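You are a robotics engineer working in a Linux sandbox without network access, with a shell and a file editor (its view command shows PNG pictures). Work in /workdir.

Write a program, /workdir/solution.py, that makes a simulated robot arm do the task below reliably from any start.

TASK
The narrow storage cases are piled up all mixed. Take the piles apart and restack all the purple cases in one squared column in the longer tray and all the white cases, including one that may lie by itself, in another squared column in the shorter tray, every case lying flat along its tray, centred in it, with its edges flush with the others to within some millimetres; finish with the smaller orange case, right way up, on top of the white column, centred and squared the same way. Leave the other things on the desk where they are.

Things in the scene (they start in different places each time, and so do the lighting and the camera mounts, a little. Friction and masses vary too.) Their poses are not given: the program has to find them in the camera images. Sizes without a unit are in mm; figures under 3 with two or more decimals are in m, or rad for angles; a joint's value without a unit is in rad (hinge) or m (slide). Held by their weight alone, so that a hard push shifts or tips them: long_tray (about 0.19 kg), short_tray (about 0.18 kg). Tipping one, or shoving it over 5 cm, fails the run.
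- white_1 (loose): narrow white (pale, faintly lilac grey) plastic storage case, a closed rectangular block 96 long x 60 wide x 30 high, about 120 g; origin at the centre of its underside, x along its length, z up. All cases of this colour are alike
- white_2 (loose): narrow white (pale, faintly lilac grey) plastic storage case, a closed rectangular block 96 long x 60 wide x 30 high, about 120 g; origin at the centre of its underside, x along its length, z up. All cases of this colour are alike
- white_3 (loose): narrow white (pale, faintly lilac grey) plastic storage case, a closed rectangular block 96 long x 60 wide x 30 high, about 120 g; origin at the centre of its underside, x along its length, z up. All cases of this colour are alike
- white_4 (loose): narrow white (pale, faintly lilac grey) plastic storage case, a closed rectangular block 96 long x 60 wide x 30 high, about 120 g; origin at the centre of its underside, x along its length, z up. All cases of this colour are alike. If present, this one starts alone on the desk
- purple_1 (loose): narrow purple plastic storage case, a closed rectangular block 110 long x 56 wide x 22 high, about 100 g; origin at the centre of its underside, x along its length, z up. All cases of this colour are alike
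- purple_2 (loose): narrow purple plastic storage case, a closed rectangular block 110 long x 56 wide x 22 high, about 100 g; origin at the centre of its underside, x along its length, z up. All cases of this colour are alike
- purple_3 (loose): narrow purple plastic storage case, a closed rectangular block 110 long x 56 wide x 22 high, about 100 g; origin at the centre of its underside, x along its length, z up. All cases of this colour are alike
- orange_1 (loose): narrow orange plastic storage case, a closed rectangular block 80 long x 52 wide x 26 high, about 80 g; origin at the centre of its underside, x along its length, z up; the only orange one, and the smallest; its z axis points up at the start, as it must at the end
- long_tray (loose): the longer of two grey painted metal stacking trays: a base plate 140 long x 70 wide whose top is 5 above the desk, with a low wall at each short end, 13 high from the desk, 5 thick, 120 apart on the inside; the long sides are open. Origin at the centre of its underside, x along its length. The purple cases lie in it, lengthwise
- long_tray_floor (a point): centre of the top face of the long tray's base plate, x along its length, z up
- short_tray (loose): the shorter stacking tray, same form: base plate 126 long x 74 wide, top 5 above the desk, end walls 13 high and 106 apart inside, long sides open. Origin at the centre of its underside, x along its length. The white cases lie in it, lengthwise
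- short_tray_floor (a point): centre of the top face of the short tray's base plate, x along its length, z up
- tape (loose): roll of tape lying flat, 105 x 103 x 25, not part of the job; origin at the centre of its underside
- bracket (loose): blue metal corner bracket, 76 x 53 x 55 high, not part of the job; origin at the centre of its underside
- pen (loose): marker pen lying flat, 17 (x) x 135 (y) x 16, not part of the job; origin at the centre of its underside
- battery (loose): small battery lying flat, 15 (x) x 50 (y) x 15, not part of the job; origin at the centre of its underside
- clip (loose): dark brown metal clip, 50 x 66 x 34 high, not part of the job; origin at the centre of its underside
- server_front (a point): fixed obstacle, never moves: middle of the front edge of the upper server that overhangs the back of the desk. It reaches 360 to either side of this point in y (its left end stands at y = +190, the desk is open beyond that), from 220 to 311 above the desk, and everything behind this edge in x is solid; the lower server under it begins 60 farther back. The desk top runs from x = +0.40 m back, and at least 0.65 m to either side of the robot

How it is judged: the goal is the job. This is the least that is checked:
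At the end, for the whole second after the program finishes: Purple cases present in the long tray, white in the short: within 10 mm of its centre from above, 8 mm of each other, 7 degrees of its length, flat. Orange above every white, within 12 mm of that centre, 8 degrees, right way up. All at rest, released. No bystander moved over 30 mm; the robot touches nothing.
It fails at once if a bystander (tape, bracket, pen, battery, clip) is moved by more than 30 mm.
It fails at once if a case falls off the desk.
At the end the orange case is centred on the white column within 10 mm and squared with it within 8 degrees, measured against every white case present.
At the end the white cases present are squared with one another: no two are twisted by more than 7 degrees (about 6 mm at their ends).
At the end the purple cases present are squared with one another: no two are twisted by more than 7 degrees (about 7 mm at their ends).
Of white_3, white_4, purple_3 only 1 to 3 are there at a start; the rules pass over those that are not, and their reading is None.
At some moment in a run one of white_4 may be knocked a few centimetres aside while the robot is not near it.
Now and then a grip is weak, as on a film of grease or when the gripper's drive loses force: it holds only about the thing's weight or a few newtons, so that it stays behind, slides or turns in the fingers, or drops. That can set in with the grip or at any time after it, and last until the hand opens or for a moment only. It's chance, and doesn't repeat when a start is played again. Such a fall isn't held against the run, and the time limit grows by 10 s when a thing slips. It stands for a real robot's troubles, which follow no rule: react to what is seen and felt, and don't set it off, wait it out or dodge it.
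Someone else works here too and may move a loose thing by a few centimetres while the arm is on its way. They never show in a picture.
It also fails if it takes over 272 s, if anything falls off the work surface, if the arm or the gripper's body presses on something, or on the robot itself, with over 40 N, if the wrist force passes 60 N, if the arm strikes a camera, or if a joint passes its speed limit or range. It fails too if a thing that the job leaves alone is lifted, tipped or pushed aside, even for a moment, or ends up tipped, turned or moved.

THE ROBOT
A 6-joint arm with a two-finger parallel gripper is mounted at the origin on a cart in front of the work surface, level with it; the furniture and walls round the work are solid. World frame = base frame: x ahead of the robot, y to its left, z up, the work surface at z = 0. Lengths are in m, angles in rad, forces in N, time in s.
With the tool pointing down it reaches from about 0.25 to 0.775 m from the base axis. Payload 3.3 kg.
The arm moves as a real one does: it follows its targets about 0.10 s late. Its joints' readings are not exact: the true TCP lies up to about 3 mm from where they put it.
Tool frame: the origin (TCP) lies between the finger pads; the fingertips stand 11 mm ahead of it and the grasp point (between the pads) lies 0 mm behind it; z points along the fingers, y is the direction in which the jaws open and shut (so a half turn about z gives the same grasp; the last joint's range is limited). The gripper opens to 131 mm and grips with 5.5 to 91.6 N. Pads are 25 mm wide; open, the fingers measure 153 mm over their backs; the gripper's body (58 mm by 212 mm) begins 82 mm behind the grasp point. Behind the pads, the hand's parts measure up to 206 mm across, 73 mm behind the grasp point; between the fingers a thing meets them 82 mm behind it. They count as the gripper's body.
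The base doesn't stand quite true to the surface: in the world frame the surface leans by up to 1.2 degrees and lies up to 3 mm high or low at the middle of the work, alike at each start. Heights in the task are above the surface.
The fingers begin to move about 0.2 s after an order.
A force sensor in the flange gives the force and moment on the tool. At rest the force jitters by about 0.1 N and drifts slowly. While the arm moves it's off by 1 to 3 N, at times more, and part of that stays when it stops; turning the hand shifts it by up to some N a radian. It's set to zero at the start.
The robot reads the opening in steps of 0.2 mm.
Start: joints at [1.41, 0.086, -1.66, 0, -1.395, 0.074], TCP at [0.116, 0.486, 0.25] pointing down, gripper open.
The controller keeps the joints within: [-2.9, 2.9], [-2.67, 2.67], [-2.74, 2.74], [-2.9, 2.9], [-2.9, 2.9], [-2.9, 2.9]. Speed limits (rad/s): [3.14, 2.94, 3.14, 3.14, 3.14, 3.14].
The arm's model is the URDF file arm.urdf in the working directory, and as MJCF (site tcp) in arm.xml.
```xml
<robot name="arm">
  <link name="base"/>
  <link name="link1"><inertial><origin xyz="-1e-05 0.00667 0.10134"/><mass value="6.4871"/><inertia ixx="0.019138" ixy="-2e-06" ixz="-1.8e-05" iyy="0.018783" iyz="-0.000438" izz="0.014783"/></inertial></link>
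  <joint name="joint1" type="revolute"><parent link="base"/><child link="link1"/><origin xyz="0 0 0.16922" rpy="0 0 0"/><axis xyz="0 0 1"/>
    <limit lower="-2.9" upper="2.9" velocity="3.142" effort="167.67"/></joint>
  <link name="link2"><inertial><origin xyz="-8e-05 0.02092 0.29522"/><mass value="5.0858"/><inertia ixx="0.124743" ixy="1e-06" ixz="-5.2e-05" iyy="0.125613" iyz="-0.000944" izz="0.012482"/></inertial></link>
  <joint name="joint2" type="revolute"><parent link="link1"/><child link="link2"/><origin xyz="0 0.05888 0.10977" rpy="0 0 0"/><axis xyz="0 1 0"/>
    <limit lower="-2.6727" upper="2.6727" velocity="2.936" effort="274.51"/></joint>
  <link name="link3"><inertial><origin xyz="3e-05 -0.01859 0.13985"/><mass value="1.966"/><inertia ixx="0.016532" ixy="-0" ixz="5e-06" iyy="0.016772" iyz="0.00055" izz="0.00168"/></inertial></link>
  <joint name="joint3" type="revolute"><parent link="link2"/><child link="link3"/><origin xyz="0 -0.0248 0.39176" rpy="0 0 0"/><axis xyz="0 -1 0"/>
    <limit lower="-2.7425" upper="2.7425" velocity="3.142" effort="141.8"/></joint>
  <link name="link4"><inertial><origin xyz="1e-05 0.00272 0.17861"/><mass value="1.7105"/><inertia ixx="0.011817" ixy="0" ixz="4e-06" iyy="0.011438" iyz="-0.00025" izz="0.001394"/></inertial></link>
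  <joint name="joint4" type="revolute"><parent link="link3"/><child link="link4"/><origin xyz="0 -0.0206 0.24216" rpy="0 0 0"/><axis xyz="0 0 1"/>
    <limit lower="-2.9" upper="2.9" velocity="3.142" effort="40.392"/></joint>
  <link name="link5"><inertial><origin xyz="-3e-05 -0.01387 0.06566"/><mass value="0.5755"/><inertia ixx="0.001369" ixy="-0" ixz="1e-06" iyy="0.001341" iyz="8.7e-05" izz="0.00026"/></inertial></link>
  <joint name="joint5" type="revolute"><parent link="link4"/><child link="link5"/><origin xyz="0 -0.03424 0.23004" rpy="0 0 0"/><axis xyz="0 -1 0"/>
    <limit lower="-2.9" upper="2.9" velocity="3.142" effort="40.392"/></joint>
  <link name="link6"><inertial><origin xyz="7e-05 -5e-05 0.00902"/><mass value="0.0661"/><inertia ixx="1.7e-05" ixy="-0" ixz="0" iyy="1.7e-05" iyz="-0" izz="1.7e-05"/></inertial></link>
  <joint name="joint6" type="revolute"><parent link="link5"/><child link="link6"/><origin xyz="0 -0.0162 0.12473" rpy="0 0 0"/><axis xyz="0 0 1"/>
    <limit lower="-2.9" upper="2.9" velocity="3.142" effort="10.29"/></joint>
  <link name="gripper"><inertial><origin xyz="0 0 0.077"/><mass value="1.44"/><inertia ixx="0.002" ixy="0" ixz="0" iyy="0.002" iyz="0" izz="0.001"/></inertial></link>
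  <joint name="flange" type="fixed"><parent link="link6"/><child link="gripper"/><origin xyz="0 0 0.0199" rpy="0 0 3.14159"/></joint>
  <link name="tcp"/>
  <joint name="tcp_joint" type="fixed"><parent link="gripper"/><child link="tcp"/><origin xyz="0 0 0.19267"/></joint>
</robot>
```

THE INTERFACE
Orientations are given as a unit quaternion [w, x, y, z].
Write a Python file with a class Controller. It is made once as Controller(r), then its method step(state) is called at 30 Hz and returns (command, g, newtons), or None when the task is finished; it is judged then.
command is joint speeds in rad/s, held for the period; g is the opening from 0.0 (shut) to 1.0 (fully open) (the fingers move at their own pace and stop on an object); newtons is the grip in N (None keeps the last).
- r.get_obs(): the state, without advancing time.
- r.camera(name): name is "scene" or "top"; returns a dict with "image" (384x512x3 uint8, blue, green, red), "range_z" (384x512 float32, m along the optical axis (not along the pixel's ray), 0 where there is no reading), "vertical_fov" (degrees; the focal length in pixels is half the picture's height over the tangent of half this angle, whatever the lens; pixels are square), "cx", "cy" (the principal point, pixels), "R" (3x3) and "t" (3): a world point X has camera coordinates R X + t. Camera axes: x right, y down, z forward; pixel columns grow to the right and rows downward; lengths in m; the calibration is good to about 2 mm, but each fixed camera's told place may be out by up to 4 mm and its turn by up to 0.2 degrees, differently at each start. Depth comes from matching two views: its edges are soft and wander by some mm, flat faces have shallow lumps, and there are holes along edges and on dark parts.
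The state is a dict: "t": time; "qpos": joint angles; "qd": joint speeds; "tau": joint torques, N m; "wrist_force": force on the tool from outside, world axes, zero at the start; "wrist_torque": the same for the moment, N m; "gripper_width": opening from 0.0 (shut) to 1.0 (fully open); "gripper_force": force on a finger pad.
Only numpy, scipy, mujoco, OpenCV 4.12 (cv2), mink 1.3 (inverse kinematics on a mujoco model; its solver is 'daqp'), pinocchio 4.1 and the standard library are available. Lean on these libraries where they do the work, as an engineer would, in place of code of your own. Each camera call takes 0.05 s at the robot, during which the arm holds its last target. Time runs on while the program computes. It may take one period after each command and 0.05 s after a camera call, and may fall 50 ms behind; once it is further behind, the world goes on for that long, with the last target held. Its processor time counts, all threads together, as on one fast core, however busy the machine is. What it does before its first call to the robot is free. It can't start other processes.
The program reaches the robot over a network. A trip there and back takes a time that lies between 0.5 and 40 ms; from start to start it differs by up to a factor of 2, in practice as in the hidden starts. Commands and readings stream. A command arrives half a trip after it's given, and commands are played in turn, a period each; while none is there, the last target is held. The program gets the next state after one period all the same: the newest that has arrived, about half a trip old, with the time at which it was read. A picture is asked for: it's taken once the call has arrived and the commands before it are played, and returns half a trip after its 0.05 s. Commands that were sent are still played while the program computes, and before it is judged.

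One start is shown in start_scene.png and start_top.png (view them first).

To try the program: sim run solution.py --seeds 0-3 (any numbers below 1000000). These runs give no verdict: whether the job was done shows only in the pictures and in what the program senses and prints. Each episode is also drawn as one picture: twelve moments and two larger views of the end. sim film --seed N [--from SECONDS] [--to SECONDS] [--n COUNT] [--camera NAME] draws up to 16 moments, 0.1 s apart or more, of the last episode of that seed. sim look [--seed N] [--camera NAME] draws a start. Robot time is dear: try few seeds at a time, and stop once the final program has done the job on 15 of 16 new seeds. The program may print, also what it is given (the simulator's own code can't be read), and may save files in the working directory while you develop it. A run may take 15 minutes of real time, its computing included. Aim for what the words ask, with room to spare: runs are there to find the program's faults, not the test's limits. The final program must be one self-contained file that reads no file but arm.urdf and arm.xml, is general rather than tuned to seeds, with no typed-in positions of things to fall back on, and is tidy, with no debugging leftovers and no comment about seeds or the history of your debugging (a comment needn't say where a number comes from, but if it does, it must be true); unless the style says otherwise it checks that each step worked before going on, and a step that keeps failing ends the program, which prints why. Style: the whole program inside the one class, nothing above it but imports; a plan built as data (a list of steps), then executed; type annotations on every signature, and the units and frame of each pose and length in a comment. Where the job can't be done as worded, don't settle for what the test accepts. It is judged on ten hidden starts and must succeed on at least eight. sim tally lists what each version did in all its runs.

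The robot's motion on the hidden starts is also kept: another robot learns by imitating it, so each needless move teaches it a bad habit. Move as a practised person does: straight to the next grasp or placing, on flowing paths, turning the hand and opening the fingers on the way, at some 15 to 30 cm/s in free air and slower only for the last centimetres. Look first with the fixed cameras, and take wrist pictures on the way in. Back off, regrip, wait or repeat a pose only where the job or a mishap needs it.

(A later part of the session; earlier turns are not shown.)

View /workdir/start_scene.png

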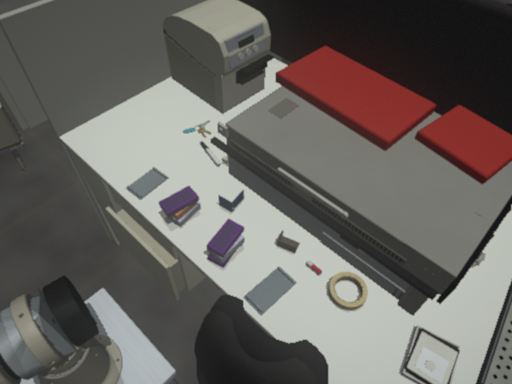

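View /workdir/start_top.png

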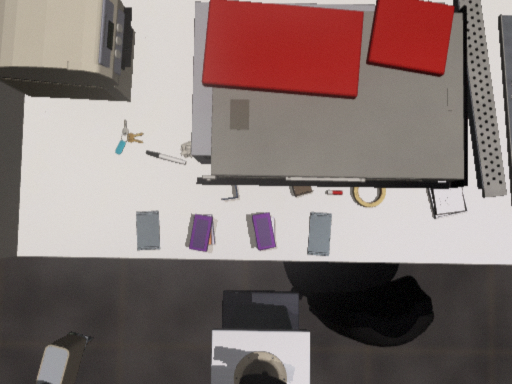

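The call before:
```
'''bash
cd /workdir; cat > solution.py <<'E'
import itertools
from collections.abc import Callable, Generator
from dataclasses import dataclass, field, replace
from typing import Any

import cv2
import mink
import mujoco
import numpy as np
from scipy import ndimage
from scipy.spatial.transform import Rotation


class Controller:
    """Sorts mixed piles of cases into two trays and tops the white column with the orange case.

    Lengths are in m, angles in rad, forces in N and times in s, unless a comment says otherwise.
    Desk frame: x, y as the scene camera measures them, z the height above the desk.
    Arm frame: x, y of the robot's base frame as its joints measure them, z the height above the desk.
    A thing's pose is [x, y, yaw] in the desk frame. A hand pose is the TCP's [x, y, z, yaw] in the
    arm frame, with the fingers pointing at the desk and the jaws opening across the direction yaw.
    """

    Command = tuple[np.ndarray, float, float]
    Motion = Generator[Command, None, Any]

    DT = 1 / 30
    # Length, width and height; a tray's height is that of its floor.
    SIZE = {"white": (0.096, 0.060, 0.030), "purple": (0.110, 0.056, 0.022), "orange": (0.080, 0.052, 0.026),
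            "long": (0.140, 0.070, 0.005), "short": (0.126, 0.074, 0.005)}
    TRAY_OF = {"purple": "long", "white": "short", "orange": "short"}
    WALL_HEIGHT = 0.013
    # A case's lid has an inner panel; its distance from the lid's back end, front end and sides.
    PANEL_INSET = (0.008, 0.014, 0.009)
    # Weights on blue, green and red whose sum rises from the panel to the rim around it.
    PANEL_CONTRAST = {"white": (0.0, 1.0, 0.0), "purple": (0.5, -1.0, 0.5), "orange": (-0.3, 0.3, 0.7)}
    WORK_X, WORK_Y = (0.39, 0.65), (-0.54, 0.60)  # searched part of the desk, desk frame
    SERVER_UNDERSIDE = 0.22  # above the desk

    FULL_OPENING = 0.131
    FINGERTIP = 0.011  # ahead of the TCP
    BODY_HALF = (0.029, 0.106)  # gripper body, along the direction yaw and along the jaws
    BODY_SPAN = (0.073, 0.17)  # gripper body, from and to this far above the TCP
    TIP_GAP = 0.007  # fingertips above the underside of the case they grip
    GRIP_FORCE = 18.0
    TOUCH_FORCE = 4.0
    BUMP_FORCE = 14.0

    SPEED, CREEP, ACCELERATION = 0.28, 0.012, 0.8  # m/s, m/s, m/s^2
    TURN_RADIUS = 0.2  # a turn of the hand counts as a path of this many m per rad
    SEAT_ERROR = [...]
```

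View /workdir/a.png

```text
0 0.95 shift [-4.  -2.   2.9 -3.4] srv 0.614 42 desk -0.18997373853845487
    long 5.0 4.4 [475.8  -1.1  -4.3] [array([ 0.4,  0.1, -0. ]), None]
    short 5.0 5.0 [ 472.7 -381.7  -11.4] [array([ 0.4,  0. , -0. ]), array([-0.7, -0.1,  0.3])]
    white 108.0 107.4 [474.1 378.6  14. ] [array([-0.1, -0.4, -0.4]), array([-0.1,  0.6,  0.6])]
    purple 74.0 73.3 [481.8 197.1 -27.7] [array([-0.1,  0.5,  0.2]), array([-0.2, -0.9,  0.6])]
    white 30.0 30.7 [ 478.5 -192.4  -12.6] [array([-0.9, -0.1,  0. ]), array([ 0.5,  0.1, -0. ])]
1 1.08 shift [ 7.4  1.9 -0.1  7.8] srv 0.609 30 desk 1.766087454346737
    long 5.0 2.7 [ 463.2 -185.6    3.1] [array([-0.2, -0.4,  0. ]), None]
    short 5.0 5.2 [459.2   3.2  -7.1] [array([-0.2, -0.9, -0.1]), None]
    purple 82.0 78.6 [471.  196.3 -11.1] [array([0.6, 0.9, 0.6]), array([-0.9, -1.7,  0.3])]
    white 52.0 52.7 [ 477.7 -374.7  -10. ] [array([-0.3, -0.5, -0. ]), array([ 0.2,  0.7, -0.2])]
    white 30.0 30.5 [453.2 379.3 169.9] [array([-0.4, -0.9, -0.1]), array([ 0.2,  0.7, -0.3])]
2 0.99 shift [-1.4  1.5 -5.3 -5.8] srv 0.615 34 desk 1.6451749001784726
    long 5.0 3.4 [458.5 380.8 -10. ] [array([-0. , -0.3, -0.2]), array([-0.2,  0.3,  0.1])]
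    short 5.0 3.7 [462.8 196.1   3.9] [array([-0.3,  0. ,  0. ]), None]
    purple 78.0 78.1 [469.6   3.4 -20.7] [array([0. , 0.1, 0.1]), array([ 0.1, -0.3,  0. ])]
    purple 74.0 73.2 [ 471.6 -383.   -18.7] [array([ 0. ,  0.1, -0. ]), array([ 0.1, -0. ,  0. ])]
3 0.97 shift [-3.1  0.3  1.  -0.1] srv 0.615 34 desk 0.6885693214636226
    long 5.0 4.3 [459.9 192.9   2.8] [array([ 3., -1.,  0.]), None]
    short 5.0 4.4 [471.3  -0.2  11.2] [array([ 0.4, -0.6, -0.2]), None]
    white 108.0 107.9 [478.  377.2  11.8] [array([ 1.2, -1. , -0.7]), array([-1.4,  1.4, -1.1])]
    purple 74.0 73.1 [ 478.6 -374.1  -11. ] [array([ 0.1, -0. ,  0. ]), array([ 0.1, -0. , -0.1])]
    white 30.0 29.9 [ 462.  -195.   175.1] [None, array([-0.3,  0.1, -0. ])]
4 0.88 shift [-0.3  4.1  1.8 -4.4] srv 0.607 27 desk 3.3313764623803253
    long 5.0 3.9 [ 462.1 -186.5   -2.5] [array([0.1, 0.4, 0.5]), array([-0.6, -0.2, -0.3])]
    short 5.0 5.4 [474.8 380.3   2.4] [array([ 0.1, -0.4, -0.1]), None]
    white 108.0 107.3 [470.2 191.5 -17.5] [array([ 0.5, -0.5, -0.1]), array([-0. ,  0.2, -0. ])]
    purple 74.0 74.3 [ 478.3 -372.5  -17.6] [array([-0.3, -0.1, -0.4]), array([ 0.4, -0. ,  0.2])]
    white 30.0 29.7 [473.8   1.2  -0.3] [None, array([-0.1, -0.1, -0.1])]
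5 0.92 shift [-1.9 -0.4 -4.2 -5.7] srv 0.616 40 desk 3.424089980401183
    long 5.0 4.3 [462.2   4.7   9.2] [array([ 0.5, -0.4,  0.3]), None]
    short 5.0 3.9 [476.5 377.8   0.9] [array([ 0.3, -0.6, -0.1]), None]
    white 108.0 108.1 [ 482.8 -190.2    4. ] [array([-0.3,  0.1, -0.2]), array([-0. , -0.1,  0. ])]
    purple 74.0 73.3 [460.8 192.2 -22.8] [array([-0.1, -0.3, -0.2]), array([-0.1,  0.3, -0.1])]
    white 30.0 29.1 [ 480.  -376.9   -4. ] [array([-0.1,  0.2, -0.1]), array([-0. , -0.2,  0. ])]
6 0.81 shift [ 4.3 -2.5  1.   3.2] srv 0.612 41 desk 1.4763458737334358
    long 5.0 5.5 [ 476.  -185.7    2.4] [array([0.2, 0. , 0.1]), None]
    short 5.0 5.3 [471.9 190.7  -4.3] [array([-0.2, -0.4,  0.2]), None]
    purple 78.0 78.6 [477.7 379.7  -0.3] [array([-0.2,  0.1, -0.1]), array([ 0.1, -0.2,  0.1])]
    purple 74.0 73.5 [ 459.5 -374.4  -24.5] [array([-0. , -0.1, -0.1]), array([-0.1,  0.1,  0. ])]
7 1.01 shift [ 8.8 -4.5 -1.4  0.4] srv 0.609 43 desk 0.79123459179703
    long 5.0 3.9 [ 451.4 -182.9    6.6] [array([ 0.3,  0.1, -0.2]), array([-2. , -0.3,  0.1])]
    short 5.0 3.9 [ 458.4 -374.3    5.3] [array([-0.1,  0.1, -0.1]), array([ 0. , -0.3,  0.6])]
    purple 78.0 79.8 [483.5 388.5   7.8] [array([0.1, 0.4, 0. ]), array([-0.2, -0.6,  0. ])]
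    white 52.0 50.1 [469.2 194.2  23.9] [array([-0.4, -0.4, -0.3]), array([0.2, 0.3, 0.2])]
    white 30.0 28.8 [454.9   3.1 -12.4] [array([-0.9, -0.5, -0.1]), array([ 0.5,  0.1, -0. ])]
8 0.9 shift [-3.9 -2.3 -0.6  2.4] srv 0.615 32 desk -0.6887387908289626
    long 5.0 5.1 [ 462.9 -379.    -1.7] [array([-0.2, -0.2, -0.2]), array([ 0.2,  0.2, -0.1])]
    short 5.0 4.0 [ 462.2 -193.8    3.4] [array([0.3, 0.2, 0.1]), array([-0.8, -0.2, -0. ])]
    white 108.0 107.1 [456.9  -7.4  -1.6] [array([-1.8, -0.1, -0.3]), array([0.1, 0.1, 0.1])]
    purple 74.0 73.0 [460.6 390.3  18. ] [array([-0.1,  0. , -0.2]), array([-0.1, -0.1,  0.3])]
    white 30.0 31.1 [481.8 189.4  -6.4] [None, array([ 0.2,  0.1, -0.3])]
9 0.88 shift [ 0.5 -0.7  0.6  1.7] srv 0.613 20 desk 4.189281837026802
    long 5.0 6.1 [480.  377.2   9.9] [array([-0.4, -0. , -0.1]), None]
    short 5.0 5.2 [467.    7.5   9.2] [array([-0.3,  0.2,  0. ]), None]
    white 108.0 108.8 [ 461.7 -179.1   -7.3] [array([-0.1, -0.2, -0.2]), array([-0.1,  0. , -0.1])]
    purple 74.0 74.8 [ 455.5 -376.4   10.2] [array([-0.1, -0.1,  0.1]), array([0., 0., 0.])]
    white 30.0 29.7 [469.1 187.2  -4.9] [array([ 0. , -0.1,  0.3]), array([ 0. , -0.2, -0.1])]
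10 0.95 shift [-0.7 -3.7 -1.3 -2.8] srv 0.609 42 desk -0.702746353628526
    long 5.0 3.3 [472.4   0.4   6.6] [array([ 0.1,  0.5, -0.1]), None]
    short 5.0 6.0 [ 464.7 -381.2    1.1] [array([ 0.5,  0. , -0. ]), array([-1. , -0. , -0.2])]
    white 108.0 109.7 [455.8 194.6 -22.7] [array([-0.1,  0.3,  0.1]), array([ 0. , -0.2,  0.2])]
    purple 74.0 73.6 [ 460.2 -194.6   -4.7] [array([-0.7, -0. ,  0. ]), array([0.9, 0. , 0.3])]
    white 30.0 31.1 [455.1 381.9   0.5] [array([ 0.2, -0.1,  0.7]), array([-0.1,  0.3, -0.8])]
11 0.99 shift [0.1 3.6 5.1 2.3] srv 0.614 53 desk 0.006934930078801192
    long 5.0 4.2 [473.2  -7.2  -7. ] [array([0.2, 0.2, 0.1]), None]
    short 5.0 3.3 [477.9 379.8  -9. ] [array([ 0.1, -0. ,  0. ]), array([-0.7,  0.1,  0.1])]
    white 108.0 108.6 [ 474.8 -386.7   -5.3] [array([-0.1,  0. , -0.1]), array([0. , 0. , 0.1])]
    purple 74.0 73.8 [ 470.2 -187.5   -7.4] [array([-0.1, -0.1, -0.1]), array([-0. ,  0.2,  0.1])]
    white 30.0 30.2 [461.5 183.2   5.8] [array([-0.3,  0.2,  0. ]), array([ 0. , -0.2, -0.1])]
```

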